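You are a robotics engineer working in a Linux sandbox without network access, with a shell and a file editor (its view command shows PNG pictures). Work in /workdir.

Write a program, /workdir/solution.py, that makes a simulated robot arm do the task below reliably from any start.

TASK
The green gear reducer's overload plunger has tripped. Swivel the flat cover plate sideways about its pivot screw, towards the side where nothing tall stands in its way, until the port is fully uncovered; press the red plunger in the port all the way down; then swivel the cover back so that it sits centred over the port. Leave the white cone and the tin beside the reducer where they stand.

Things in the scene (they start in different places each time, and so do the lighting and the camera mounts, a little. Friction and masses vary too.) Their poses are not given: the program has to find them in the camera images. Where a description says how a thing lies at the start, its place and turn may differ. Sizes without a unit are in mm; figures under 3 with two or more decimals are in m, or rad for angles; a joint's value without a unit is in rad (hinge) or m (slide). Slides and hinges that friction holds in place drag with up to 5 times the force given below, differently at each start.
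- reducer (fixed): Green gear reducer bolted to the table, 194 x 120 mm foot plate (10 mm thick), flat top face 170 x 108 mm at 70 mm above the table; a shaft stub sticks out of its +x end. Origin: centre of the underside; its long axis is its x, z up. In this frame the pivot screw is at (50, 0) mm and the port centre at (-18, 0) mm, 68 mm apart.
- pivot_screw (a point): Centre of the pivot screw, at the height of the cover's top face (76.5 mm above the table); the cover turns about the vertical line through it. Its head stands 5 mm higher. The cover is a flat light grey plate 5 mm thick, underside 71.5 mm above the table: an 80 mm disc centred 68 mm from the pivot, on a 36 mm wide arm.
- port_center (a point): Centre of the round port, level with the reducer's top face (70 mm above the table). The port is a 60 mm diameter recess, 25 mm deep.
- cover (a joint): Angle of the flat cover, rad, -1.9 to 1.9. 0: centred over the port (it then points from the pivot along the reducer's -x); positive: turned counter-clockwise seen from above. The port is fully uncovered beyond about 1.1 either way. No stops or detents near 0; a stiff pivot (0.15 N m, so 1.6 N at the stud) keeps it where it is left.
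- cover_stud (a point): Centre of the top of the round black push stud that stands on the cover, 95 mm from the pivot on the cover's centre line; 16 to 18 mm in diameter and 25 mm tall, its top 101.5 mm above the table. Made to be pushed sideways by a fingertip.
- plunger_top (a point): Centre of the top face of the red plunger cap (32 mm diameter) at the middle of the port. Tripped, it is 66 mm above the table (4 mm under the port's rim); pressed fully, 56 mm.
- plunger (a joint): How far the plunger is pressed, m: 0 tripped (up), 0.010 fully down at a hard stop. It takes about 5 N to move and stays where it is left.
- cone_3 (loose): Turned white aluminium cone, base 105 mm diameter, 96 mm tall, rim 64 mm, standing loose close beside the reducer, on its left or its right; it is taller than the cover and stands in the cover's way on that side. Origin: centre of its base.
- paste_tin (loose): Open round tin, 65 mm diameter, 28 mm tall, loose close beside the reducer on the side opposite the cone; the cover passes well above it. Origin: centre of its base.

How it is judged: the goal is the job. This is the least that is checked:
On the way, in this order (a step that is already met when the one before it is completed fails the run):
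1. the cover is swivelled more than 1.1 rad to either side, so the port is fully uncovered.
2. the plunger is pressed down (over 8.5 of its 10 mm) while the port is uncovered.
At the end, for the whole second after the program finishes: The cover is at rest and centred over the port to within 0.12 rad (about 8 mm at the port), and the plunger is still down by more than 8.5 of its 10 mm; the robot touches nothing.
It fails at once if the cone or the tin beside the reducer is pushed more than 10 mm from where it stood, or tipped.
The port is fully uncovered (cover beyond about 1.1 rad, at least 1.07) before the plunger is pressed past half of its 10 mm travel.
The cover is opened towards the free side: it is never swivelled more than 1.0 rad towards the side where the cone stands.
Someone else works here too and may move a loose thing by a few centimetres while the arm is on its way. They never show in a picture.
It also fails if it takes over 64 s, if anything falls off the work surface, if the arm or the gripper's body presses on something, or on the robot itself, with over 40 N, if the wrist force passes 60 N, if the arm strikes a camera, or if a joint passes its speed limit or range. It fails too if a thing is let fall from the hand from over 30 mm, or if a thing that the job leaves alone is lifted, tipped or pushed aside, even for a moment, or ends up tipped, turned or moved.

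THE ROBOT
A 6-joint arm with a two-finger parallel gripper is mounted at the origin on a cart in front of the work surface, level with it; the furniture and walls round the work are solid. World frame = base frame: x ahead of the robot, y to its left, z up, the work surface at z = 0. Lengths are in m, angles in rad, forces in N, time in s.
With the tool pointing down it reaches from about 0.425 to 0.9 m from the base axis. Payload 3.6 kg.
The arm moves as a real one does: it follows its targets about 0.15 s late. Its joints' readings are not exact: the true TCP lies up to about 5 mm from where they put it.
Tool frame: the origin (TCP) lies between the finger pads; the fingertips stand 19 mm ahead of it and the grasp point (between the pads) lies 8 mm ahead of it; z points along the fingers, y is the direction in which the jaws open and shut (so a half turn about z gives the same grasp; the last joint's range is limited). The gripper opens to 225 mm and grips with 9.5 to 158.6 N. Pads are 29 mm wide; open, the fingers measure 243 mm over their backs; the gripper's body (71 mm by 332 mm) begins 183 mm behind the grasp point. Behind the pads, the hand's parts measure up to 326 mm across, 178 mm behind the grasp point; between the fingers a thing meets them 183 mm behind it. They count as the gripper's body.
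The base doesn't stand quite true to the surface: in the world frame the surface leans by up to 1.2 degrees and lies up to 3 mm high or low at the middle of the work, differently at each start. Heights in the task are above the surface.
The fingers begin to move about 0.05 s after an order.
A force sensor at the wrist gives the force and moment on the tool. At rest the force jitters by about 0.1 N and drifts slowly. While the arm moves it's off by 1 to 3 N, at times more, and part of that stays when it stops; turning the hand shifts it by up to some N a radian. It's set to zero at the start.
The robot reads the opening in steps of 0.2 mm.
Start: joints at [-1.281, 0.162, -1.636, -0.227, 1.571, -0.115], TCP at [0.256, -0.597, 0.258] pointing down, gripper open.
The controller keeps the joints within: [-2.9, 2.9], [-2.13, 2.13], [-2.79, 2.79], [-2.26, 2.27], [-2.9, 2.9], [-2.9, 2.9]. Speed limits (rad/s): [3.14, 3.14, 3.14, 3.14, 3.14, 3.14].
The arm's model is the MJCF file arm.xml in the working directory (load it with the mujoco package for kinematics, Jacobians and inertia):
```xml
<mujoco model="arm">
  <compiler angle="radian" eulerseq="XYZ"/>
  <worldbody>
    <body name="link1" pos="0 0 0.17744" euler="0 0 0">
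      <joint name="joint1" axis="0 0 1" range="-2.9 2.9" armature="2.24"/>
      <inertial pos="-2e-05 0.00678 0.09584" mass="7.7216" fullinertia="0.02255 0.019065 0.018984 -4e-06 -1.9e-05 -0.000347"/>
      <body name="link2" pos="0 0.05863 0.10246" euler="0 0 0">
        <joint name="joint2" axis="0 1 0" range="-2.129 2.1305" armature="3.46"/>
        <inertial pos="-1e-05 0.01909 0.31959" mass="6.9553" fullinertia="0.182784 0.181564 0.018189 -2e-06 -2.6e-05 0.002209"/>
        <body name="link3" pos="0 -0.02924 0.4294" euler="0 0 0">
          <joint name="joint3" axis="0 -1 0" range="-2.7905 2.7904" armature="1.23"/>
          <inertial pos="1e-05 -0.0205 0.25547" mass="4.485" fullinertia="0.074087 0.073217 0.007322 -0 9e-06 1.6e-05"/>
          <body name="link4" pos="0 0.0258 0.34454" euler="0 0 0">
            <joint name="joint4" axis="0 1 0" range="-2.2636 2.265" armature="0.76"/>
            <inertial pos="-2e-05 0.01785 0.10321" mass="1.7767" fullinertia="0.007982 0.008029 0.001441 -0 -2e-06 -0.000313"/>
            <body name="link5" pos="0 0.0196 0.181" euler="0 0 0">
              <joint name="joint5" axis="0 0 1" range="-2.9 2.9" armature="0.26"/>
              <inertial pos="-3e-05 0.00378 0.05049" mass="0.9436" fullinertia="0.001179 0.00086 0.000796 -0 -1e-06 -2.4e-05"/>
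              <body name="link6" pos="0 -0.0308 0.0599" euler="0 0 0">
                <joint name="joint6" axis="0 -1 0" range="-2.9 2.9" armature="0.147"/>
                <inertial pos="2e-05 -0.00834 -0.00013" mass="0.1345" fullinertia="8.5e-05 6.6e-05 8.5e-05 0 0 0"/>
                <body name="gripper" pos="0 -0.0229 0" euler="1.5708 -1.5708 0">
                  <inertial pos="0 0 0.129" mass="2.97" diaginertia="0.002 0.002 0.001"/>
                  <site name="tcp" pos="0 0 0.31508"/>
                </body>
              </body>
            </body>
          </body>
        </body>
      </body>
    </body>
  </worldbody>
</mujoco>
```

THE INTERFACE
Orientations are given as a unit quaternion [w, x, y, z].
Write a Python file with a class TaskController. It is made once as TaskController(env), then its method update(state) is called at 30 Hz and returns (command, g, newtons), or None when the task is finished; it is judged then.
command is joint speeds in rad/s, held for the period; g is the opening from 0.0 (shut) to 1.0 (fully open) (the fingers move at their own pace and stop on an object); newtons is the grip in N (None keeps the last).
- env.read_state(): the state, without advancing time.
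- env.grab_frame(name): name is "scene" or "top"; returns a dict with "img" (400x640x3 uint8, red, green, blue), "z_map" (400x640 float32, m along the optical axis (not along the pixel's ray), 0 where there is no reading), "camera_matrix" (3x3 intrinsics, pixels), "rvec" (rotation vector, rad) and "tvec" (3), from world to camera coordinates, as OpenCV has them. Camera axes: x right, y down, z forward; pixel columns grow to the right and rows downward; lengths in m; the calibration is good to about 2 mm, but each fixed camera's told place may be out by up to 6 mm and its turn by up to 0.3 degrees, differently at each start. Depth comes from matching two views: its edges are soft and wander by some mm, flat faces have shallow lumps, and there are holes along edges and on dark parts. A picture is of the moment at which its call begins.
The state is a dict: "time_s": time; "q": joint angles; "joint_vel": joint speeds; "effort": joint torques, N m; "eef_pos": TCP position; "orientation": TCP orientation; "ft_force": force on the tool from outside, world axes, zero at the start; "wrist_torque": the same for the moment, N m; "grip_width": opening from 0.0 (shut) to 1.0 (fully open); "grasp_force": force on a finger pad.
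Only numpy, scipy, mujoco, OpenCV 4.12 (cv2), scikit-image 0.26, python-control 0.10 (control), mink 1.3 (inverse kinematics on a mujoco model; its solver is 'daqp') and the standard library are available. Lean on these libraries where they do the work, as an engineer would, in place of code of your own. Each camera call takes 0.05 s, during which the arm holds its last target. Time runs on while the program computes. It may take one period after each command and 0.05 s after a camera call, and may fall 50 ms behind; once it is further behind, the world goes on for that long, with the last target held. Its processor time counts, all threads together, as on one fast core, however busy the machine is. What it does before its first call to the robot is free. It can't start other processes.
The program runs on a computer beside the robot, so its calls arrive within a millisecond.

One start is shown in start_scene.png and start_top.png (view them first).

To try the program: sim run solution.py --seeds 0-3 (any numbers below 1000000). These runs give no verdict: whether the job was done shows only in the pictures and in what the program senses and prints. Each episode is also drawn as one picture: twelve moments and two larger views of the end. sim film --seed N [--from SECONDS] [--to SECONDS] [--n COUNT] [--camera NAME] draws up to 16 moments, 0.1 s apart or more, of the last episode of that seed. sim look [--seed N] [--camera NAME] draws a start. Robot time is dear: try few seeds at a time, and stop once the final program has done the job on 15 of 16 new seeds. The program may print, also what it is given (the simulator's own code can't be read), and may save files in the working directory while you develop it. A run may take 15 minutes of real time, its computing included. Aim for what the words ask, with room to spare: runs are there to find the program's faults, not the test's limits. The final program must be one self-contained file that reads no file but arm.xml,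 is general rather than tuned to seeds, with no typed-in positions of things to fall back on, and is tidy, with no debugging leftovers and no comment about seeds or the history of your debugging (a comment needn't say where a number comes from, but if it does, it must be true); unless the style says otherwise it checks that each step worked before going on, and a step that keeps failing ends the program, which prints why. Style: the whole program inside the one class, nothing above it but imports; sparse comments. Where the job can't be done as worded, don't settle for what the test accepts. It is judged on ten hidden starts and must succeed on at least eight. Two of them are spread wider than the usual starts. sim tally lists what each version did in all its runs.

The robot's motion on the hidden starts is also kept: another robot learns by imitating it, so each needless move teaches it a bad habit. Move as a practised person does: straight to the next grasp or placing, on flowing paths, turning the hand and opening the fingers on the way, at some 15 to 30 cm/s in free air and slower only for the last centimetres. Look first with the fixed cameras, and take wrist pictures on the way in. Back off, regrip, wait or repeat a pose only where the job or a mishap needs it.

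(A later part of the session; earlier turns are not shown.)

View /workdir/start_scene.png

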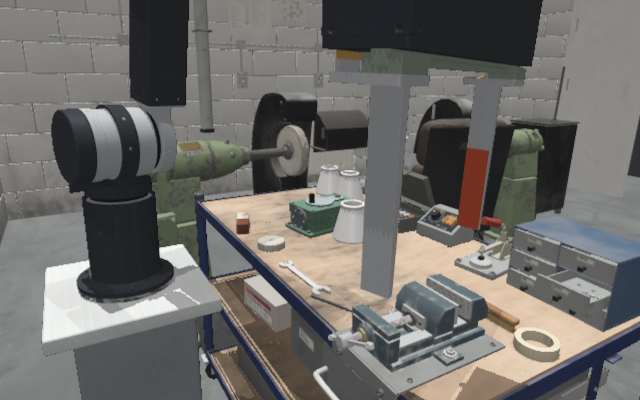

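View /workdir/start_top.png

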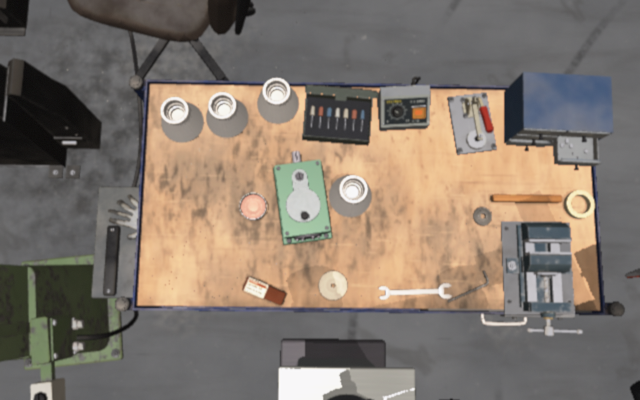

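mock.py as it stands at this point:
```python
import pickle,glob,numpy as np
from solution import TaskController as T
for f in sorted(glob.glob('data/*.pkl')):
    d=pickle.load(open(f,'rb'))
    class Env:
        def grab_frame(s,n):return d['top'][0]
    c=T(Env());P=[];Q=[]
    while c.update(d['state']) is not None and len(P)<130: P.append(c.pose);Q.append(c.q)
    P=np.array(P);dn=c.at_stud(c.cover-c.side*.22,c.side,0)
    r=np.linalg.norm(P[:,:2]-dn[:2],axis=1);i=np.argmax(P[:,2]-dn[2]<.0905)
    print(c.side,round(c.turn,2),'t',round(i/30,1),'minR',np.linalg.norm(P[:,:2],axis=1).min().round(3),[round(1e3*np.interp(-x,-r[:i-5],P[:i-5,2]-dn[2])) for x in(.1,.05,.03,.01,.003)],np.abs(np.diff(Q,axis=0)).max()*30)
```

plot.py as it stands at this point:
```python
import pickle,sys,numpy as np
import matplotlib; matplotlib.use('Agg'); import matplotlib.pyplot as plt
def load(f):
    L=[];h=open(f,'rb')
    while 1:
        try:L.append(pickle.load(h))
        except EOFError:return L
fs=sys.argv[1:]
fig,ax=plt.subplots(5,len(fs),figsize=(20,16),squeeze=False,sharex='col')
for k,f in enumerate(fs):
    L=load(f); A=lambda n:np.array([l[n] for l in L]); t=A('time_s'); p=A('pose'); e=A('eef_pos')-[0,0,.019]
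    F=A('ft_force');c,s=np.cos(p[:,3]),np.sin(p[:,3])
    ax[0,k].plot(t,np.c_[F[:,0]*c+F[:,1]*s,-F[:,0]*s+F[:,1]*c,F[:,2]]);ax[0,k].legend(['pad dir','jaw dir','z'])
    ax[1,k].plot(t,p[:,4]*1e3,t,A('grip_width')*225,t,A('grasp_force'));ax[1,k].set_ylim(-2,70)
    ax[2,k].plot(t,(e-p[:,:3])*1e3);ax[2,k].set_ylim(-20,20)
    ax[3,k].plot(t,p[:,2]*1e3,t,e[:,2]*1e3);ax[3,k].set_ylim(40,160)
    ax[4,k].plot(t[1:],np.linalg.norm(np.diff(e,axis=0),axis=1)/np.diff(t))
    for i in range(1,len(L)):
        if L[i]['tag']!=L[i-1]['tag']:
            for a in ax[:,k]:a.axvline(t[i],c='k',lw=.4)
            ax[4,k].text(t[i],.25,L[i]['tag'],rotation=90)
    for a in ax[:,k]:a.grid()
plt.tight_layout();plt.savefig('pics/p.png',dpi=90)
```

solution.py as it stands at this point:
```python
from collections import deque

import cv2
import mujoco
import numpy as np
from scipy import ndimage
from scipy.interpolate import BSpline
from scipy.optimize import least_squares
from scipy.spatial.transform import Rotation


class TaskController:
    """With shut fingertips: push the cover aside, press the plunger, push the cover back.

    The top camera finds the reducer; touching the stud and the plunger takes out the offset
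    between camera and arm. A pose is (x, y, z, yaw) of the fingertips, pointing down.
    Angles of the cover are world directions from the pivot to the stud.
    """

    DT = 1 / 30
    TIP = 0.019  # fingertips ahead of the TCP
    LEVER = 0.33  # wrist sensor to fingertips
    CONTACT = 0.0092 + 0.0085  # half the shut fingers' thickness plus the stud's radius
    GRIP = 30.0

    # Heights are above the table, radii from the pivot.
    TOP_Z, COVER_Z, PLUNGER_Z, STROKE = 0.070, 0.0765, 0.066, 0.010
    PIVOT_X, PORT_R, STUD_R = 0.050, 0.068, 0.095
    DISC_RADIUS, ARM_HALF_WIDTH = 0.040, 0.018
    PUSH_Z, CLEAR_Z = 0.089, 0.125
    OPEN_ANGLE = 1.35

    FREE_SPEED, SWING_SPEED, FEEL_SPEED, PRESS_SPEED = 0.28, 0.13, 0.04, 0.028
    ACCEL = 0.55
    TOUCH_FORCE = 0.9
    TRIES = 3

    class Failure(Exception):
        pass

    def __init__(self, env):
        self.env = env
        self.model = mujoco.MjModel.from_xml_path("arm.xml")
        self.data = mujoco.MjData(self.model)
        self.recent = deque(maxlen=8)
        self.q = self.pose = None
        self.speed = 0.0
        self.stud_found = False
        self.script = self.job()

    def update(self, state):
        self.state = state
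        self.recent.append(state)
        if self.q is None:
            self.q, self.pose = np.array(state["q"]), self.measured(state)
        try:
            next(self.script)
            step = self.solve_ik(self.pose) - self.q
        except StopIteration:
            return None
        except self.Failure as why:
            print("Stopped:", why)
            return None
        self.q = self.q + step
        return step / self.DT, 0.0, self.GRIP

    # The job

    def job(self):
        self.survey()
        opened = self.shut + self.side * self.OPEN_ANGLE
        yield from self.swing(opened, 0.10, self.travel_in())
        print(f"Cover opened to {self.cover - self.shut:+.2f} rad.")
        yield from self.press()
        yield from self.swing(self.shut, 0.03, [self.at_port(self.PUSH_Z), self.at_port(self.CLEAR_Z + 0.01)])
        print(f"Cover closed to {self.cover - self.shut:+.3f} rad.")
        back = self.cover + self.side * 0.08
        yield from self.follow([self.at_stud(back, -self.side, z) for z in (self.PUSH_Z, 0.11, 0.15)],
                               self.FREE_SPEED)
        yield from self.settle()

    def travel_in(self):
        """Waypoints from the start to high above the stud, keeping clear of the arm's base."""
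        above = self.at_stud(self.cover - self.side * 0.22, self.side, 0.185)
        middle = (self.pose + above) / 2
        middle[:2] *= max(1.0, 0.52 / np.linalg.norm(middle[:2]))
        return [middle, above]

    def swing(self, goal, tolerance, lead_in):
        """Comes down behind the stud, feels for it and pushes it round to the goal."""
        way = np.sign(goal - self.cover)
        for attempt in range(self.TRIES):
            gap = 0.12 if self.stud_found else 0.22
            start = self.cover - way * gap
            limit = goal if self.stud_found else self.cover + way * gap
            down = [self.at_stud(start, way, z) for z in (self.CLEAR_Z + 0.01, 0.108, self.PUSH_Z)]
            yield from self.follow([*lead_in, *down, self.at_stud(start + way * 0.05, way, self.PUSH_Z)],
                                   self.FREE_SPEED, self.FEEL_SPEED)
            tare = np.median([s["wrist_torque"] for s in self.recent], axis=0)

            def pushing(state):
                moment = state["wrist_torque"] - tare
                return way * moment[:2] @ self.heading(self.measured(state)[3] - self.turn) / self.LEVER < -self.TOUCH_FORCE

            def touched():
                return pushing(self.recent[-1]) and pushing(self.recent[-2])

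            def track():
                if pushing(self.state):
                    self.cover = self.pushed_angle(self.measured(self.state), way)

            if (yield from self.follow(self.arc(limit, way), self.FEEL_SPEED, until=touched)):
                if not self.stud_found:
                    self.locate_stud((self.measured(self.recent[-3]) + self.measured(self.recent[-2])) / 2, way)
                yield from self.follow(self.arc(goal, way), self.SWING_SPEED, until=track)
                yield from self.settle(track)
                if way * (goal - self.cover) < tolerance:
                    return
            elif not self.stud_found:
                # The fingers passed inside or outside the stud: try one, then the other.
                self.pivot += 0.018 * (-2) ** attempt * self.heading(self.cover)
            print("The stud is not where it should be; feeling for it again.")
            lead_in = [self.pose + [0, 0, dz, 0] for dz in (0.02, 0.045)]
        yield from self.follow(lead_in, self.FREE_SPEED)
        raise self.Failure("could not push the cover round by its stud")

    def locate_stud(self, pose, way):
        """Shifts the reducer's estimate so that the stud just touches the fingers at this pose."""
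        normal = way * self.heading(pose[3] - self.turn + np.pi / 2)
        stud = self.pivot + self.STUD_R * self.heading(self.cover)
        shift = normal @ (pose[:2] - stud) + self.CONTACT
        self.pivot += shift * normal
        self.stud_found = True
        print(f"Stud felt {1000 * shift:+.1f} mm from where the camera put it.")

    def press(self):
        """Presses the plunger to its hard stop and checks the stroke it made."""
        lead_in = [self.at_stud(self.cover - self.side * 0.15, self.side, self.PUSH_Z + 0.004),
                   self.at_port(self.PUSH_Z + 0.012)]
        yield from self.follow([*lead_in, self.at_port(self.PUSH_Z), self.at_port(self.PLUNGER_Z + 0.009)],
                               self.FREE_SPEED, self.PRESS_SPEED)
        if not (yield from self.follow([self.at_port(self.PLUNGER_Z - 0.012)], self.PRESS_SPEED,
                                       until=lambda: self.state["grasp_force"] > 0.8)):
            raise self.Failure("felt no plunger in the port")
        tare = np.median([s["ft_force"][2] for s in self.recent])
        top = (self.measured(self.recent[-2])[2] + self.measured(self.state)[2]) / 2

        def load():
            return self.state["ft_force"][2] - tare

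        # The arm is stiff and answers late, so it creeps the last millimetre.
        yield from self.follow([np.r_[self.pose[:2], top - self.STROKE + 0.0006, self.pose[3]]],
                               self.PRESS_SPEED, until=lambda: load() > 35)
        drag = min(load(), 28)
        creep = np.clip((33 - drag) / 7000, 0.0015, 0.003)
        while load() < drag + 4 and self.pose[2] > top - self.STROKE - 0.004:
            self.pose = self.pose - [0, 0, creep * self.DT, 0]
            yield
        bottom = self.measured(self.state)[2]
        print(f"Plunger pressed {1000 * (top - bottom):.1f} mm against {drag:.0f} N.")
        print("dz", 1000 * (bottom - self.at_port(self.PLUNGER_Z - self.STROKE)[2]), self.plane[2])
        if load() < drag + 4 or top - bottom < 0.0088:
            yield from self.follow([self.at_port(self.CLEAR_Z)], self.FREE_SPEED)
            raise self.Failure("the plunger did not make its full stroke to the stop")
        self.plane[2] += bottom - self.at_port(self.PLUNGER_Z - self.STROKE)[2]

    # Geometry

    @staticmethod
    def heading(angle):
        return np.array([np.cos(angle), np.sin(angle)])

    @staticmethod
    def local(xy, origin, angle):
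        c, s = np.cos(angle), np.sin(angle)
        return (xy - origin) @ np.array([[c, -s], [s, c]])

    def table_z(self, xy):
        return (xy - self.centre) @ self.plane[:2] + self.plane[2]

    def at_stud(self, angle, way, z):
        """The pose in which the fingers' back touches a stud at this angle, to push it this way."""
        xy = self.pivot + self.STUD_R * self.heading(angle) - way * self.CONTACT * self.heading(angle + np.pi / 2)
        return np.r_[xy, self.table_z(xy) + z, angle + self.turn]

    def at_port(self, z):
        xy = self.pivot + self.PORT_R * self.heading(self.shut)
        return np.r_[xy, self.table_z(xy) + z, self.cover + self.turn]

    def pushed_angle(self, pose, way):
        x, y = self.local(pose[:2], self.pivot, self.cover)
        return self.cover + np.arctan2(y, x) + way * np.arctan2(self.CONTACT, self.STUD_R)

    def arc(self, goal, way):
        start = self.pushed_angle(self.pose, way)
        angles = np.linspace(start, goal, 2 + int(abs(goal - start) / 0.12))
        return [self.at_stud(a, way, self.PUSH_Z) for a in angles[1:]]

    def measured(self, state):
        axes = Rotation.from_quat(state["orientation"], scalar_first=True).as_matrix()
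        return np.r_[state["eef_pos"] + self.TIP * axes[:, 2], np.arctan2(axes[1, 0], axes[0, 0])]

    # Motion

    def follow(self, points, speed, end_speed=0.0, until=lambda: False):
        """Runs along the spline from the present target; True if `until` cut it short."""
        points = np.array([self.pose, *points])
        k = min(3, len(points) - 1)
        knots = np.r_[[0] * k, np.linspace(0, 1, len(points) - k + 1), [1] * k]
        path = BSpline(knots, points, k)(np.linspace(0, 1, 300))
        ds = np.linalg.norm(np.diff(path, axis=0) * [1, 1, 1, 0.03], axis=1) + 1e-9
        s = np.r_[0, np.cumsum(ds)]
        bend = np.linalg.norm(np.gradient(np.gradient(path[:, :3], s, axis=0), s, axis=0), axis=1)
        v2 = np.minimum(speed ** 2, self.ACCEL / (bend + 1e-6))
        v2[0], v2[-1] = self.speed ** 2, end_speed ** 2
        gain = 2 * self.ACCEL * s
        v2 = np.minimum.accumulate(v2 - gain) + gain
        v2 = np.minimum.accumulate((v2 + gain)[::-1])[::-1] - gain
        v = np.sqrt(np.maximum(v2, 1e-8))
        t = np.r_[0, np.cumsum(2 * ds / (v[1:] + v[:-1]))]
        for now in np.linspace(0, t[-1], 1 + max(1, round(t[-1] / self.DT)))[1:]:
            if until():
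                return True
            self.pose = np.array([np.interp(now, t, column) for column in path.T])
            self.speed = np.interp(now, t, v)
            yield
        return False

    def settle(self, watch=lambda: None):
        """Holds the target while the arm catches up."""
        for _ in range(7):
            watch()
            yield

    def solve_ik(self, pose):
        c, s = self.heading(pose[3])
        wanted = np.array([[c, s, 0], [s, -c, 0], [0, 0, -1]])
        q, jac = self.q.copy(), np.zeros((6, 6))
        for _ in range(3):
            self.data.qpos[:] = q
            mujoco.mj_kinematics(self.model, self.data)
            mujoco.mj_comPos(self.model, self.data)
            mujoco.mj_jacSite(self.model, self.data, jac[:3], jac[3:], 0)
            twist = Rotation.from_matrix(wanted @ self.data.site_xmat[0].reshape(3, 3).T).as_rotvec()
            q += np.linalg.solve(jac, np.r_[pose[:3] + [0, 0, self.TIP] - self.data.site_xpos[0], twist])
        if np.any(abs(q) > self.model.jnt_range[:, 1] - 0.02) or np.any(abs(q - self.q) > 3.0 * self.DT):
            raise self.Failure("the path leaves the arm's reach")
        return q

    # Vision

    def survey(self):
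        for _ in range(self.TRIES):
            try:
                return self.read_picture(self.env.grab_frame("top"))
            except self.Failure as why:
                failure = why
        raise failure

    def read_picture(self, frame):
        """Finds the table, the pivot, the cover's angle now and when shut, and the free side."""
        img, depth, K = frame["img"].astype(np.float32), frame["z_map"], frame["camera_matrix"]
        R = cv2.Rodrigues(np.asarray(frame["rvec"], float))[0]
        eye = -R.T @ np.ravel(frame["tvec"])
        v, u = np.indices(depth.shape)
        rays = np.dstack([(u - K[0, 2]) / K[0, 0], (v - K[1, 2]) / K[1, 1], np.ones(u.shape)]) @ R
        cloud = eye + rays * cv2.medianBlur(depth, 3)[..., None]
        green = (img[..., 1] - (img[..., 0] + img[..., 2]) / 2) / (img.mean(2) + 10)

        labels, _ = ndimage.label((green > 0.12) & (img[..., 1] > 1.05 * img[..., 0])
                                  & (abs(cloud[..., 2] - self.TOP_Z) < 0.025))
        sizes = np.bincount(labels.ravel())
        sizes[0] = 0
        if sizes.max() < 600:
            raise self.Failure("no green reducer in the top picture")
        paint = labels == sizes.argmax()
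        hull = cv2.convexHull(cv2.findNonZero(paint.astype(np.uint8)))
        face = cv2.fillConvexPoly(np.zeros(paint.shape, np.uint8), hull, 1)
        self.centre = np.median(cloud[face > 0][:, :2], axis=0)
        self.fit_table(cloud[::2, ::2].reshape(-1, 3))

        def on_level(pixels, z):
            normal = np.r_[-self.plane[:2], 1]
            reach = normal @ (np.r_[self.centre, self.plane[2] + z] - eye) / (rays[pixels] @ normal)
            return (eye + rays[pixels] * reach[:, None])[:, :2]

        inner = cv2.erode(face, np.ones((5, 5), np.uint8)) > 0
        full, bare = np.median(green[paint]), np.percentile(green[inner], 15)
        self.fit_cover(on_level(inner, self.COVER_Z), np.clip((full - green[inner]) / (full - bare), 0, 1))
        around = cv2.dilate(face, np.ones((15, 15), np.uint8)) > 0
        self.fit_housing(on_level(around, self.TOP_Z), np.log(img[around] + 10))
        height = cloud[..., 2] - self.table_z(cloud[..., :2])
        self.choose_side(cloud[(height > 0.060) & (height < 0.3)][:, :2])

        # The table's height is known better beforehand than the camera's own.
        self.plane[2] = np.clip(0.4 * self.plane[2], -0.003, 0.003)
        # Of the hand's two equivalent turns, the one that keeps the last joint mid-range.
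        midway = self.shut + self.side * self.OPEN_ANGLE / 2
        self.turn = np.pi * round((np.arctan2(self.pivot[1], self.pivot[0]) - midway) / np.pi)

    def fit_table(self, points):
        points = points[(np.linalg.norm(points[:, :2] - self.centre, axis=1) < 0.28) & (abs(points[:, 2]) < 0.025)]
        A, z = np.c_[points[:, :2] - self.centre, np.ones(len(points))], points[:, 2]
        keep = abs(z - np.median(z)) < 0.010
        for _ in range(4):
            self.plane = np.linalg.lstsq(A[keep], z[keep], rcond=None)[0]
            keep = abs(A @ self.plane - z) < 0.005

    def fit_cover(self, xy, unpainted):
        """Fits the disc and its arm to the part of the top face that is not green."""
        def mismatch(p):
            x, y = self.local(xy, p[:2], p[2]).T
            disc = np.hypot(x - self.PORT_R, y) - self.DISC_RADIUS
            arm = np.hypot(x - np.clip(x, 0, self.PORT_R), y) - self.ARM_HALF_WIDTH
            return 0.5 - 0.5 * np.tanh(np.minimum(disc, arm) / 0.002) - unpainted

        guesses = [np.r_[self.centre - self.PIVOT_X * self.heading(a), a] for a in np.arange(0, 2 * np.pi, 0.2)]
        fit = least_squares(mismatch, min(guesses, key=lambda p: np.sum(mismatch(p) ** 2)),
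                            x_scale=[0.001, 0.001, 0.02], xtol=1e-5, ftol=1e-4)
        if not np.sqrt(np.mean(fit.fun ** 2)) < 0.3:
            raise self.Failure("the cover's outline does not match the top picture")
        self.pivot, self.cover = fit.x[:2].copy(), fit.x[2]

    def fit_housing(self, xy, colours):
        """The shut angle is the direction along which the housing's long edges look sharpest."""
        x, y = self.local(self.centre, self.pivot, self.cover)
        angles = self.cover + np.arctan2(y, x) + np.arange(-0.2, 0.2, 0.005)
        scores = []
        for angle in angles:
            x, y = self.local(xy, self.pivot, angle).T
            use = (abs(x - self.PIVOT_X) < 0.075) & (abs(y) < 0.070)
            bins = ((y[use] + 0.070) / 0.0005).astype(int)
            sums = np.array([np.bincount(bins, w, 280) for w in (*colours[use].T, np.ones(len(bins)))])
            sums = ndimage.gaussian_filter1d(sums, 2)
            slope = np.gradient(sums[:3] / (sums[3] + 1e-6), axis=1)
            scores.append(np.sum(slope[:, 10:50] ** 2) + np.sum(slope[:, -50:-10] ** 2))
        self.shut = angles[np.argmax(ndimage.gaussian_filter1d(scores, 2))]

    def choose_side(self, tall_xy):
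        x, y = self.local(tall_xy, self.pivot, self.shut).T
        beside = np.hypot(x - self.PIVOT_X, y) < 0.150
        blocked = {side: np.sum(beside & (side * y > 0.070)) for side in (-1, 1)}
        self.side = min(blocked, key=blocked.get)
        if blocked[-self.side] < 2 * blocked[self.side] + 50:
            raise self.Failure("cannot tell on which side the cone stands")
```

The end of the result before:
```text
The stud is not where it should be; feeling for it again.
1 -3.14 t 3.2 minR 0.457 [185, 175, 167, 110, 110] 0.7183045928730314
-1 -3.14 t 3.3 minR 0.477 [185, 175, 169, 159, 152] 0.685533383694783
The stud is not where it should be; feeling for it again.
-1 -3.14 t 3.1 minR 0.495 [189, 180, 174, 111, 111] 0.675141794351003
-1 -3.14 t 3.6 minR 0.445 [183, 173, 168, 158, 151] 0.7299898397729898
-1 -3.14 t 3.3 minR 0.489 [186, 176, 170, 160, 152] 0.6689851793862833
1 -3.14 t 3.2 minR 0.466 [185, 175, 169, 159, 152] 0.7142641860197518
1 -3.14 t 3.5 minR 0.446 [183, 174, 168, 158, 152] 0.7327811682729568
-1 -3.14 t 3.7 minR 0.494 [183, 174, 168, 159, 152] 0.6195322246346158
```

```bash
cd /workdir; sim run dev.py --seeds 0-3
cat > plot.py <<'E'
import pickle,sys,numpy as np
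import matplotlib; matplotlib.use('Agg'); import matplotlib.pyplot as plt
def load(f):
    L=[];h=open(f,'rb')
    while 1:
        try:L.append(pickle.load(h))
        except EOFError:return L
if __name__=='__main__':
  fs=sys.argv[1:]
  fig,ax=plt.subplots(5,len(fs),figsize=(22,16),squeeze=False,sharex='col')
  for k,f in enumerate(fs):
    L=load(f); A=lambda n:np.array([l[n] for l in L]); t=A('time_s'); p=A('pose'); e=A('meas')
    M=A('wrist_torque');F=np.c_[-M[:,1],M[:,0]]/.33;c,s=np.cos(e[:,3]),np.sin(e[:,3])
    ax[0,k].plot(t,np.c_[F[:,0]*c+F[:,1]*s,-F[:,0]*s+F[:,1]*c,A('ft_force')[:,2],A('grasp_force')]);ax[0,k].legend(['pad dir','jaw dir','z','pad']);ax[0,k].set_title(f)
    ax[1,k].plot(t,M[:,2]);ax[1,k].set_ylim(-.2,.2)
    ax[2,k].plot(t,(e[:,:3]-np.array([np.interp(t-.18,t,p[:,i]) for i in range(3)]).T)*1e3);ax[2,k].set_ylim(-8,8)
    ax[3,k].plot(t,p[:,2]*1e3,t,e[:,2]*1e3);ax[3,k].set_ylim(40,160)
    ax[4,k].plot(t[1:],np.linalg.norm(np.diff(e[:,:3],axis=0),axis=1)/np.diff(t));ax[4,k].set_ylim(0,.35)
    for i in range(1,len(L)):
        if L[i]['tag']!=L[i-1]['tag']:
            for a in ax[:,k]:a.axvline(t[i],c='k',lw=.4)
    for a in ax[:,k]:a.grid(axis='y')
  plt.tight_layout();plt.savefig('pics/p.png',dpi=90)
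E
python plot.py logs/*.pkl
```

View /workdir/pics/p.png

```text
seed 0: ran (15.45 s)
  peaks (forces smoothed over 0.04 s; joint_speed as a share of its limit): {'wrist_N': 25.71, 'joint_speed': 0.48}
  printed:
    Stud felt -1.2 mm from where the camera put it.
    Cover opened to +1.28 rad.
    Plunger pressed 9.6 mm against 12 N.
    dz 2.240114246760773 0.0015384662838288728
    The stud is not where it should be; feeling for it again.
    The stud is not where it should be; feeling for it again.
    The stud is not where it should be; feeling for it again.
    Stopped: could not push the cover round by its stud
seed 1: ran (14.87 s)
  peaks (forces smoothed over 0.04 s; joint_speed as a share of its limit): {'wrist_N': 27.68, 'joint_speed': 0.5}
  printed:
    Stud felt -7.3 mm from where the camera put it.
    Cover opened to -1.30 rad.
    Plunger pressed 9.4 mm against 13 N.
    dz 4.751421352979506 -0.0015677483312473443
    Cover closed to -0.029 rad.
    done at 11.8 log logs/0.5194.pkl
    CAMERA CHECK cover -0.008
seed 2: ran (16.02 s)
  peaks (forces smoothed over 0.04 s; joint_speed as a share of its limit): {'wrist_N': 26.06, 'joint_speed': 0.47}
  printed:
    Stud felt +0.3 mm from where the camera put it.
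    Cover opened to -1.31 rad.
    Plunger pressed 10.2 mm against 12 N.
    dz -0.0759408659018676 0.002166907917454771
    The stud is not where it should be; feeling for it again.
    The stud is not where it should be; feeling for it again.
    The stud is not where it should be; feeling for it again.
    Stopped: could not push the cover round by its stud
seed 3: ran (15.62 s)
  peaks (forces smoothed over 0.04 s; joint_speed as a share of its limit): {'wrist_N': 26.99, 'joint_speed': 0.49}
  printed:
    Stud felt +4.1 mm from where the camera put it.
    Cover opened to -1.31 rad.
    Plunger pressed 9.6 mm against 12 N.
    dz -0.3927051247883326 0.0005522944762576742
    The stud is not where it should be; feeling for it again.
    The stud is not where it should be; feeling for it again.
    The stud is not where it should be; feeling for it again.
    Stopped: could not push the cover round by its stud
seed 0 drawn, picture: /workdir/pics/film_16_0.png
seed 1 drawn, picture: /workdir/pics/film_16_1.png
seed 2 drawn, picture: /workdir/pics/film_16_2.png
seed 3 drawn, picture: /workdir/pics/film_16_3.png
4 run
```

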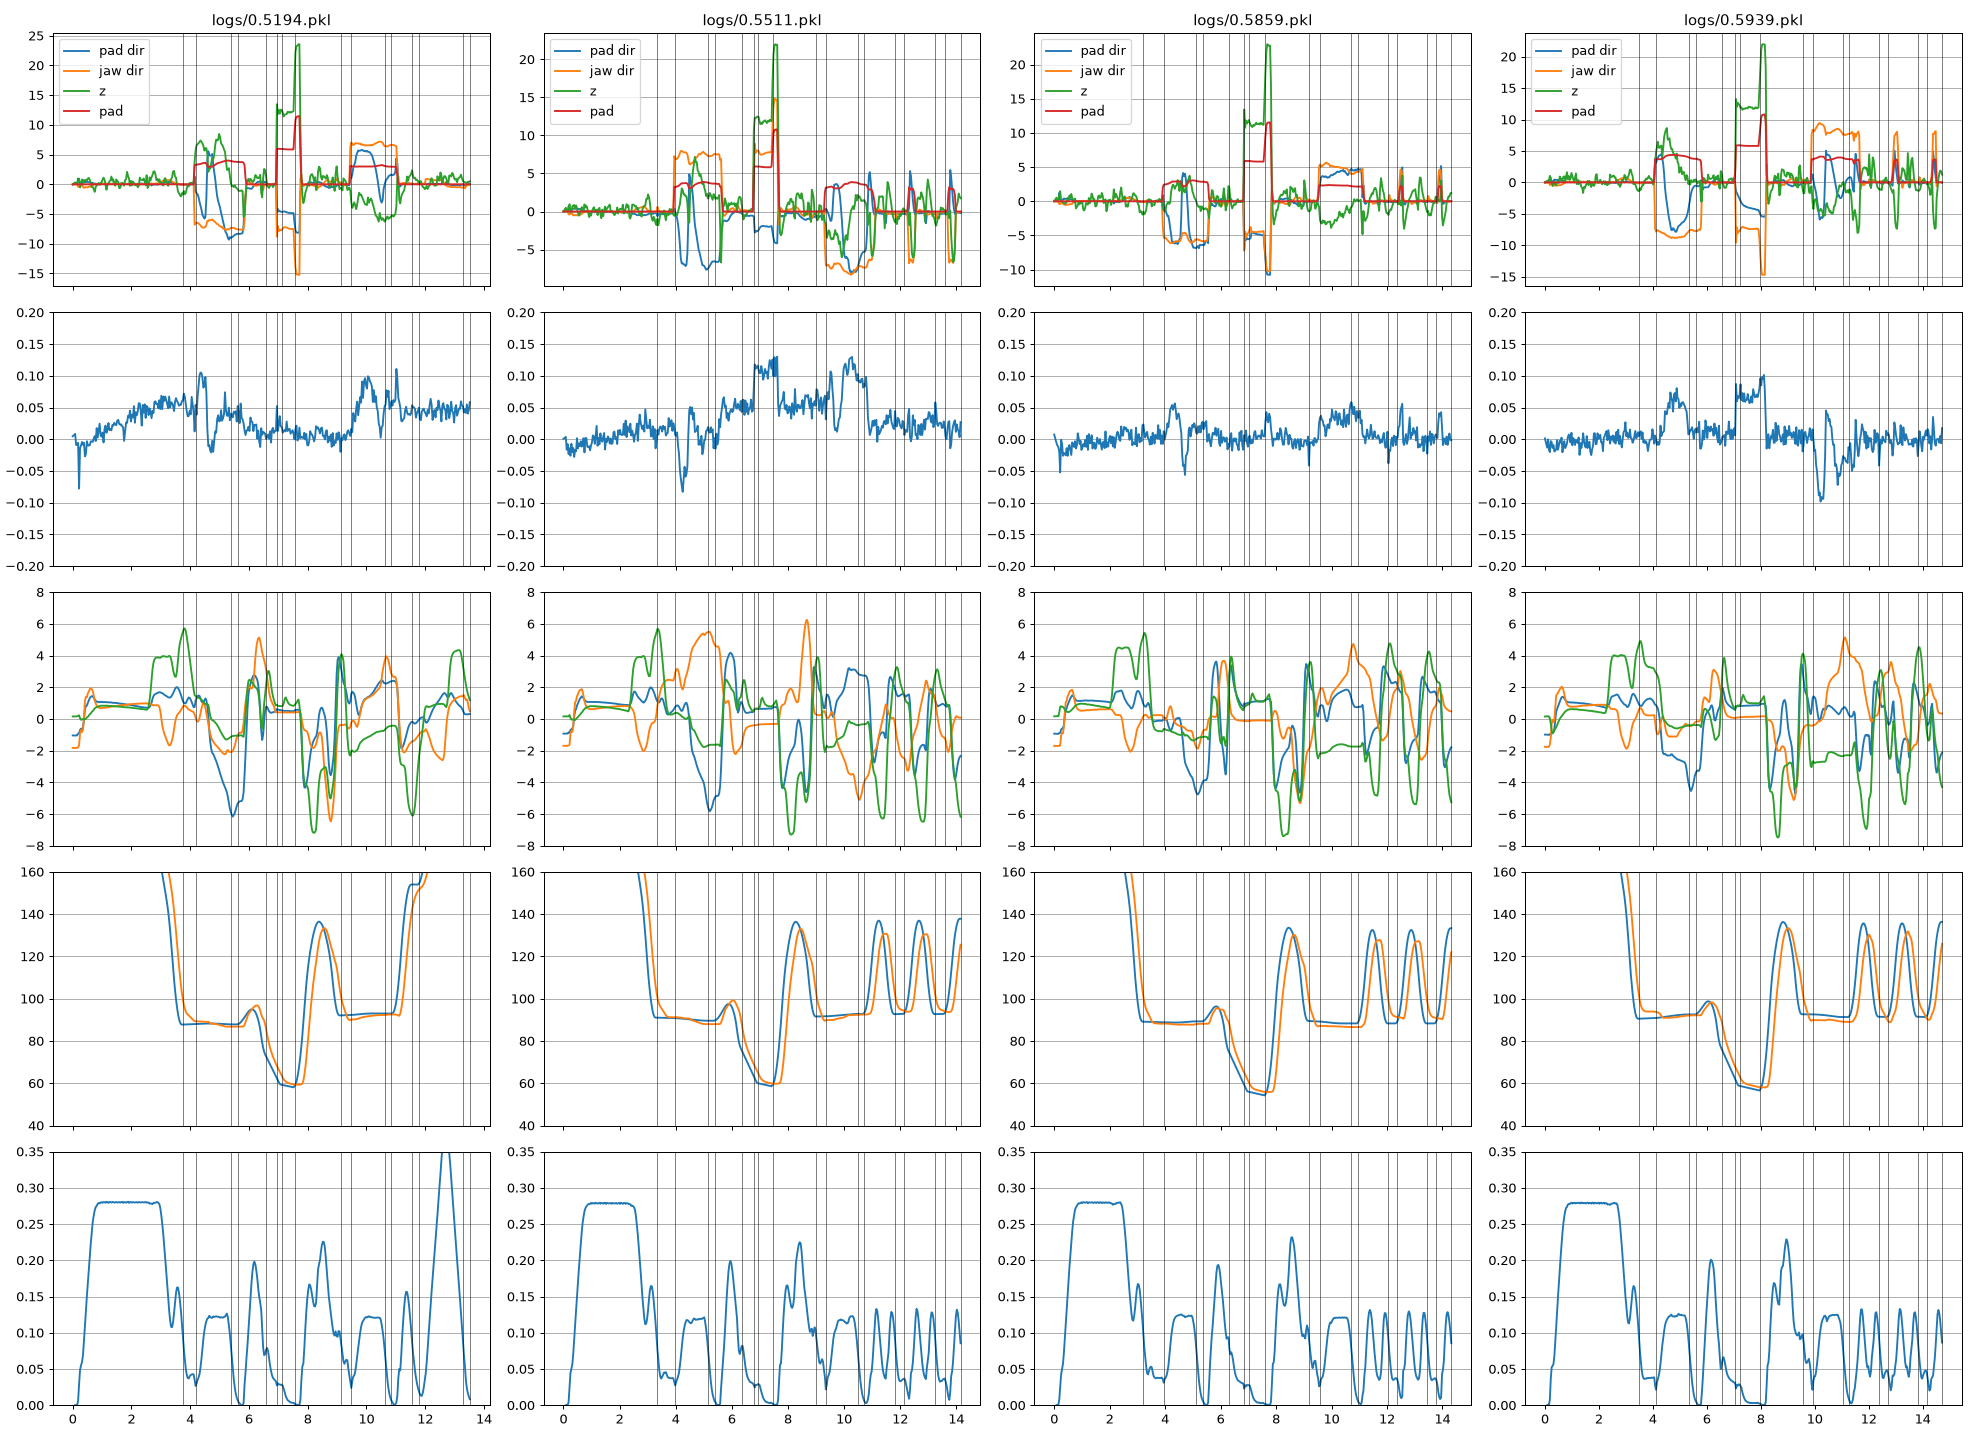

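```bash
cd /workdir; cat > an.py <<'E'
import sys,numpy as np
from plot import load
np.set_printoptions(precision=1,suppress=True,linewidth=200)
for f in sys.argv[1:]:
    L=load(f);A=lambda n:np.array([l[n] for l in L]);e=A('meas');M=A('wrist_torque');g=A('grasp_force');t=A('time_s')
    on=(g>.4)&(e[:,2]>.08); idx=np.flatnonzero(on); segs=np.split(idx,np.flatnonzero(np.diff(idx)>3)+1)
    P=L[-1]['pivot'];print(f,'side',L[0]['side'])
    for sg in segs[:2]:
        b=np.median(M[sg[0]-10:sg[0]-1],0);m=M[sg]-b;u=np.c_[np.cos(e[sg,3]-L[0]['turn']),np.sin(e[sg,3]-L[0]['turn'])];tt=np.c_[-u[:,1],u[:,0]]
        F=np.c_[-m[:,1],m[:,0]]/.33;Fr=(F*u).sum(1);Ft=(F*tt).sum(1)
        rho=(m[:,2]-np.sign(Ft)*.0092*Fr)/Ft+((e[sg,:2]-P)*u).sum(1)-.095
        print('  ',np.array([r.mean() for r in np.array_split(rho,6)])*1e3,'pad',g[sg].min().round(2),np.median(g[sg]).round(2),'Ft',np.median(Ft).round(1), 'hand radial dev',np.percentile(((e[sg,:2]-P)*u).sum(1)-.095,[0,100])*1e3)
    i0,i1=segs[0][-1]+8,segs[1][0]-8;a=L[i0]['cover'];S=P+.095*np.array([np.cos(a),np.sin(a)])
    d=S-e[i0:i1,:2];c,s=np.cos(e[i0:i1,3]),np.sin(e[i0:i1,3]);dx=np.maximum(abs(d[:,0]*c+d[:,1]*s)-.0145,0);dy=np.maximum(abs(-d[:,0]*s+d[:,1]*c)-.0092,0)
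    zb=e[:,2].min();print('   stud clearance mm',1e3*np.hypot(np.maximum(np.hypot(dx,dy)-.009,0),np.maximum(e[i0:i1,2]-zb+.056-.1015,0)).min(),'push z',np.percentile(e[on,2]-zb+.056,[0,100])*1e3,'free pad max',g[:segs[0][0]-1].max())
E
python an.py logs/*.pkl
```

```text
logs/0.5194.pkl side -1
   [ -0.   -1.4  -3.   -7.4  -9.5 -11.7] pad 0.99 3.61 Ft 7.2 hand radial dev [-1.6  2.4]
   [ -0.7  -3.6  -6.5  -7.2 -10.8 -11.8] pad 1.39 3.0 Ft -6.5 hand radial dev [-3.2 -0.6]
   stud clearance mm 12.208469623323834 push z [83.4 89.2] free pad max 0.0
logs/0.5511.pkl side 1
   [ 1.8  0.8 -1.9 -7.1 -9.3 -9.8] pad 1.47 3.66 Ft -7.2 hand radial dev [-2.1 -0.1]
   [ 1.4 -0.4 -1.5 -5.6 -6.7 -4.6] pad 1.26 3.33 Ft 6.8 hand radial dev [-3.6  2.2]
   stud clearance mm 12.763178086380536 push z [84.2 99. ] free pad max 0.0
logs/0.5859.pkl side -1
   [-0.8 -2.2 -1.5 -4.4 -6.8 -7.9] pad 0.4 2.86 Ft 5.8 hand radial dev [-0.3  2.3]
   [-0.  -0.3 -1.2 -1.9 -5.  -1.5] pad 0.48 2.31 Ft -4.8 hand radial dev [-2.8  0.8]
   stud clearance mm 10.911406933898952 push z [86.7 91.2] free pad max 0.0
logs/0.5939.pkl side -1
   [ 4.7  3.6  0.3 -0.2 -0.8  0.1] pad 1.13 4.01 Ft 8.1 hand radial dev [-1.1  1.5]
   [1.8 3.6 3.5 4.8 4.8 6.3] pad 2.99 3.73 Ft -7.9 hand radial dev [-0.7  3.9]
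   stud clearance mm 12.310836968032019 push z [87.  99.9] free pad max 0.0
```

```bash
cd /workdir; python - <<'E'
s=open('solution.py').read()
a=s.index("    def job(self):");b=s.index("    def locate_stud")
s=s[:a]+'''    def job(self):
        self.survey()
        yield from self.swing(self.shut + self.side * self.OPEN_ANGLE, 0.10, self.way_in())
        print(f"Cover opened to {self.cover - self.shut:+.2f} rad.")
        yield from self.press()
        over_stud = self.at_stud(self.cover + self.side * self.NEAR_GAP, -self.side, self.CLEAR_Z)
        yield from self.swing(self.shut, 0.04, [self.at_port(self.PUSH_Z), self.at_port(self.CLEAR_Z), over_stud])
        print(f"Cover closed to {self.cover - self.shut:+.3f} rad.")
        yield from self.follow(self.way_up(-self.side), self.FREE_SPEED)
        yield from self.settle()

    def way_in(self):
        """Waypoints from the start to high above the stud, keeping clear of the arm's base."""
        above = self.at_stud(self.cover - self.side * self.FAR_GAP, self.side, 0.21)
        middle = (self.pose + above) / 2
        middle[:2] *= max(1.0, 0.52 / np.linalg.norm(middle[:2]))
        return [middle, above]

    def way_up(self, way):
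        """Waypoints back off the stud and up."""
        behind = self.pushed_angle(self.pose, way) - way * self.NEAR_GAP
        return [self.at_stud(behind, way, z) for z in (self.PUSH_Z, 0.11, self.CLEAR_Z)]

    def swing(self, goal, tolerance, lead_in):
        """Comes down behind the stud, feels for it and pushes it round to the goal."""
        way = np.sign(goal - self.cover)
        lead = self.FEEL_SPEED * self.LAG / self.STUD_R

        def arriving():
            if self.touching():
                self.cover = self.pushed_angle(self.measured(self.state), way)
            return way * (goal - self.cover) < lead

        for attempt in range(self.TRIES):
            gap = self.NEAR_GAP if self.stud_found else self.FAR_GAP
            start = self.cover - way * gap
            down = [self.at_stud(start, way, 0.115), self.at_stud(start, way, self.PUSH_Z),
                    self.at_stud(start + way * 0.05, way, self.PUSH_Z)]
            yield from self.follow(lead_in + down, self.FREE_SPEED, self.FEEL_SPEED)
            limit = goal + way * 0.12 if self.stud_found else self.cover + way * (gap + lead)
            if (yield from self.follow(self.arc(limit, way), self.FEEL_SPEED, until=self.touching)):
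                if not self.stud_found:
                    self.locate_stud(self.touch_pose(), way)
                # The arm yields some millimetres under the load, so the measured angle ends the push.
                if way * (goal - self.pushed_angle(self.pose, way)) > 0.1:
                    yield from self.follow(self.arc(goal - way * 0.04, way), self.SWING_SPEED, self.FEEL_SPEED,
                                           until=arriving)
                yield from self.follow(self.arc(goal + way * 0.15, way), self.FEEL_SPEED, until=arriving)
                yield from self.settle(arriving)
                if way * (goal - self.cover) < tolerance:
                    return
            lead_in = self.way_up(way)
            if not self.stud_found:
                # The fingers passed inside or outside the stud: try the one, then the other.
                self.pivot += 0.020 * (-2) ** attempt * self.heading(self.cover)
            lead_in.append(self.at_stud(self.cover - way * gap, way, self.CLEAR_Z))
            print("The push missed or lost the stud.")
        yield from self.follow(lead_in, self.FREE_SPEED)
        raise self.Failure("could not push the cover round by its stud")

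'''+s[b:]
a=s.index("    def press(self):");b=s.index("    # Geometry")
s=s[:a]+'''    def press(self):
        """Presses the plunger to its hard stop and checks the stroke it made."""
        off_stud = self.at_stud(self.cover - self.side * 0.2, self.side, self.PUSH_Z + 0.005)
        down = [self.at_port(z) for z in (self.PUSH_Z + 0.012, self.PUSH_Z, self.PLUNGER_Z + 0.008)]
        yield from self.follow([off_stud, *down], self.FREE_SPEED, self.PRESS_SPEED)
        if not (yield from self.follow([self.at_port(self.PLUNGER_Z - 0.014)], self.PRESS_SPEED, until=self.touching)):
            yield from self.follow([self.at_port(self.CLEAR_Z)], self.FREE_SPEED)
            raise self.Failure("felt no plunger in the port")
        tare = np.median([s["ft_force"][2] for s in self.recent])
        top = self.touch_pose()[2]

        def load():
            return self.state["ft_force"][2] - tare

        # The arm is stiff and answers late, so it creeps the last millimetre.
        yield from self.follow([np.r_[self.pose[:2], top - self.STROKE + 0.0005, self.pose[3]]],
                               self.PRESS_SPEED, until=lambda: load() > 35)
        self.speed = 0.0
        drag = min(load(), 26)
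        for attempt in range(1, self.TRIES + 1):
            firm = drag + 4 * attempt
            creep = np.clip((37 - firm) / 7000, 0.001, 0.003)
            while load() < firm and self.pose[2] > top - self.STROKE - 0.004:
                self.pose = self.pose - [0, 0, creep * self.DT, 0]
                yield
            bottom = self.measured(self.state)[2]
            if load() >= firm and top - bottom > 0.0087:
                print(f"Plunger at its stop after {1000 * (top - bottom):.1f} mm against {drag:.0f} N.")
                self.plane[2] += bottom - self.at_port(self.PLUNGER_Z - self.STROKE)[2]
                return
        yield from self.follow([self.at_port(self.CLEAR_Z)], self.FREE_SPEED)
        raise self.Failure("the plunger did not make its full stroke to the stop")

    def touching(self):
        return self.state["grasp_force"] > self.TOUCH_FORCE

    def touch_pose(self):
        """Where the fingers were when a touch that has just been felt began."""
        return (self.measured(self.recent[-2]) + self.measured(self.recent[-1])) / 2

'''+s[b:]
s=s.replace("    LEVER = 0.33  # wrist sensor to fingertips\n","    LAG = 0.17\n")
s=s.replace("PUSH_Z, CLEAR_Z = 0.089, 0.125\n    OPEN_ANGLE = 1.35","PUSH_Z, CLEAR_Z = 0.090, 0.142\n    OPEN_ANGLE = 1.35\n    FAR_GAP, NEAR_GAP = 0.22, 0.13  # rad behind the stud, before and after it has been felt")
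s=s.replace("0.28, 0.13, 0.04, 0.028","0.28, 0.14, 0.035, 0.028").replace("    ACCEL = 0.55\n    TOUCH_FORCE = 0.9","    ACCEL, BRAKE = 0.5, 0.25\n    TOUCH_FORCE = 0.25")
s=s.replace("""        gain = 2 * self.ACCEL * s
        v2 = np.minimum.accumulate(v2 - gain) + gain
        v2 = np.minimum.accumulate((v2 + gain)[::-1])[::-1] - gain
""","""        gain, loss = 2 * self.ACCEL * s, 2 * self.BRAKE * s
        v2 = np.minimum.accumulate(v2 - gain) + gain
        v2 = np.minimum.accumulate((v2 + loss)[::-1])[::-1] - loss
""")
s=s.replace('''catches up."""
        for _ in range(7):''','''catches up."""
        self.speed = 0.0
        for _ in range(7):''')
open('solution.py','w').write(s)
E
python mock.py | grep -v push; rm logs/*; cat solution.py tail.py > dev.py; sim run dev.py --seeds 0,2,4,5 | grep -v drawn; python an.py logs/*; python plot.py logs/*
```

View /workdir/pics/p.png

```text
1 -3.14 t 3.3 minR 0.459 [200, 187, 178, 161, 149] 0.5958822435480715
-1 -3.14 t 3.5 minR 0.477 [199, 186, 177, 161, 148] 0.5855632037094199
-1 -3.14 t 3.3 minR 0.495 [202, 189, 179, 162, 149] 0.5642452862136116
-1 -3.14 t 3.8 minR 0.445 [197, 183, 174, 159, 147] 0.6277469705410837
-1 -3.14 t 3.5 minR 0.489 [200, 187, 177, 161, 148] 0.572552084927293
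1 -3.14 t 3.4 minR 0.466 [200, 187, 177, 161, 148] 0.5953632633061934
1 -3.14 t 3.7 minR 0.446 [197, 184, 175, 159, 147] 0.622980111387616
-1 -3.14 t 3.8 minR 0.494 [198, 184, 175, 159, 147] 0.5688875333627391
seed 0: ran (16.4 s)
  peaks (forces smoothed over 0.04 s; joint_speed as a share of its limit): {'wrist_N': 27.21, 'joint_speed': 0.52}
  printed:
    Stud felt -1.5 mm from where the camera put it.
    Cover opened to +1.34 rad.
    Plunger at its stop after 9.5 mm against 11 N.
    Cover closed to +0.003 rad.
    done at 12.9 log logs/0.5511.pkl
    CAMERA CHECK cover -0.011
seed 2: ran (16.73 s)
  peaks (forces smoothed over 0.04 s; joint_speed as a share of its limit): {'wrist_N': 23.42, 'joint_speed': 0.51}
  printed:
    Stud felt -0.2 mm from where the camera put it.
    Cover opened to -1.34 rad.
    Plunger at its stop after 10.0 mm against 11 N.
    Cover closed to -0.008 rad.
    done at 13.2 log logs/0.5939.pkl
    CAMERA CHECK cover 0.004
seed 4: ran (16.6 s)
  peaks (forces smoothed over 0.04 s; joint_speed as a share of its limit): {'wrist_N': 27.32, 'joint_speed': 0.49}
  printed:
    Stud felt +2.9 mm from where the camera put it.
    Cover opened to -1.34 rad.
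    Plunger at its stop after 9.8 mm against 12 N.
    Cover closed to -0.014 rad.
    done at 13.1 log logs/0.6184.pkl
    CAMERA CHECK cover -0.005
seed 5: ran (16.7 s)
  peaks (forces smoothed over 0.04 s; joint_speed as a share of its limit): {'wrist_N': 28.56, 'joint_speed': 0.52}
  printed:
    Stud felt -2.6 mm from where the camera put it.
    Cover opened to +1.34 rad.
    Plunger at its stop after 9.9 mm against 12 N.
    Cover closed to +0.014 rad.
    done at 13.2 log logs/0.5465.pkl
    CAMERA CHECK cover -0.007
4 run
logs/0.5465.pkl side 1
   [-0.1 -3.1 -8.1 -9.9 -8.7 -8.6] pad 2.52 4.43 Ft -8.8 hand radial dev [-1.5  0.1]
   [  0.5  -1.7  -3.3  -8.2  -8.2 -10.7] pad 1.55 4.0 Ft 8.2 hand radial dev [-2.9 -0.2]
   stud clearance mm 12.582648682030165 push z [81.6 88.8] free pad max 0.0
logs/0.5511.pkl side 1
   [ 3.9  1.8 -4.  -8.  -8.5 -8.6] pad 1.95 3.74 Ft -7.3 hand radial dev [-1.8  0.4]
   [ 2.4  0.4 -0.6 -4.3 -4.5 -6.7] pad 1.7 3.67 Ft 7.1 hand radial dev [-3.   0.3]
   stud clearance mm 12.589033246846023 push z [83.9 89.1] free pad max 0.0
logs/0.5939.pkl side -1
   [ 5.7  2.3 -0.3 -0.7  0.4 -0.5] pad 1.82 3.97 Ft 8.1 hand radial dev [-0.9  1.7]
   [2.3 3.  2.1 3.3 3.9 3. ] pad 0.88 3.62 Ft -7.6 hand radial dev [-0.4  1.7]
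   stud clearance mm 11.092179904165704 push z [87.5 92. ] free pad max 0.0
logs/0.6184.pkl side -1
   [-1.9 -5.9 -7.8 -6.8 -5.6 -5.9] pad 0.85 3.28 Ft 6.7 hand radial dev [0.5 3.8]
   [ -1.7  -4.2  -9.  -12.1 -10.8 -11.1] pad 1.26 2.63 Ft -5.2 hand radial dev [-1.7  1.2]
   stud clearance mm 11.134899758864796 push z [80.  87.8] free pad max 0.0
```

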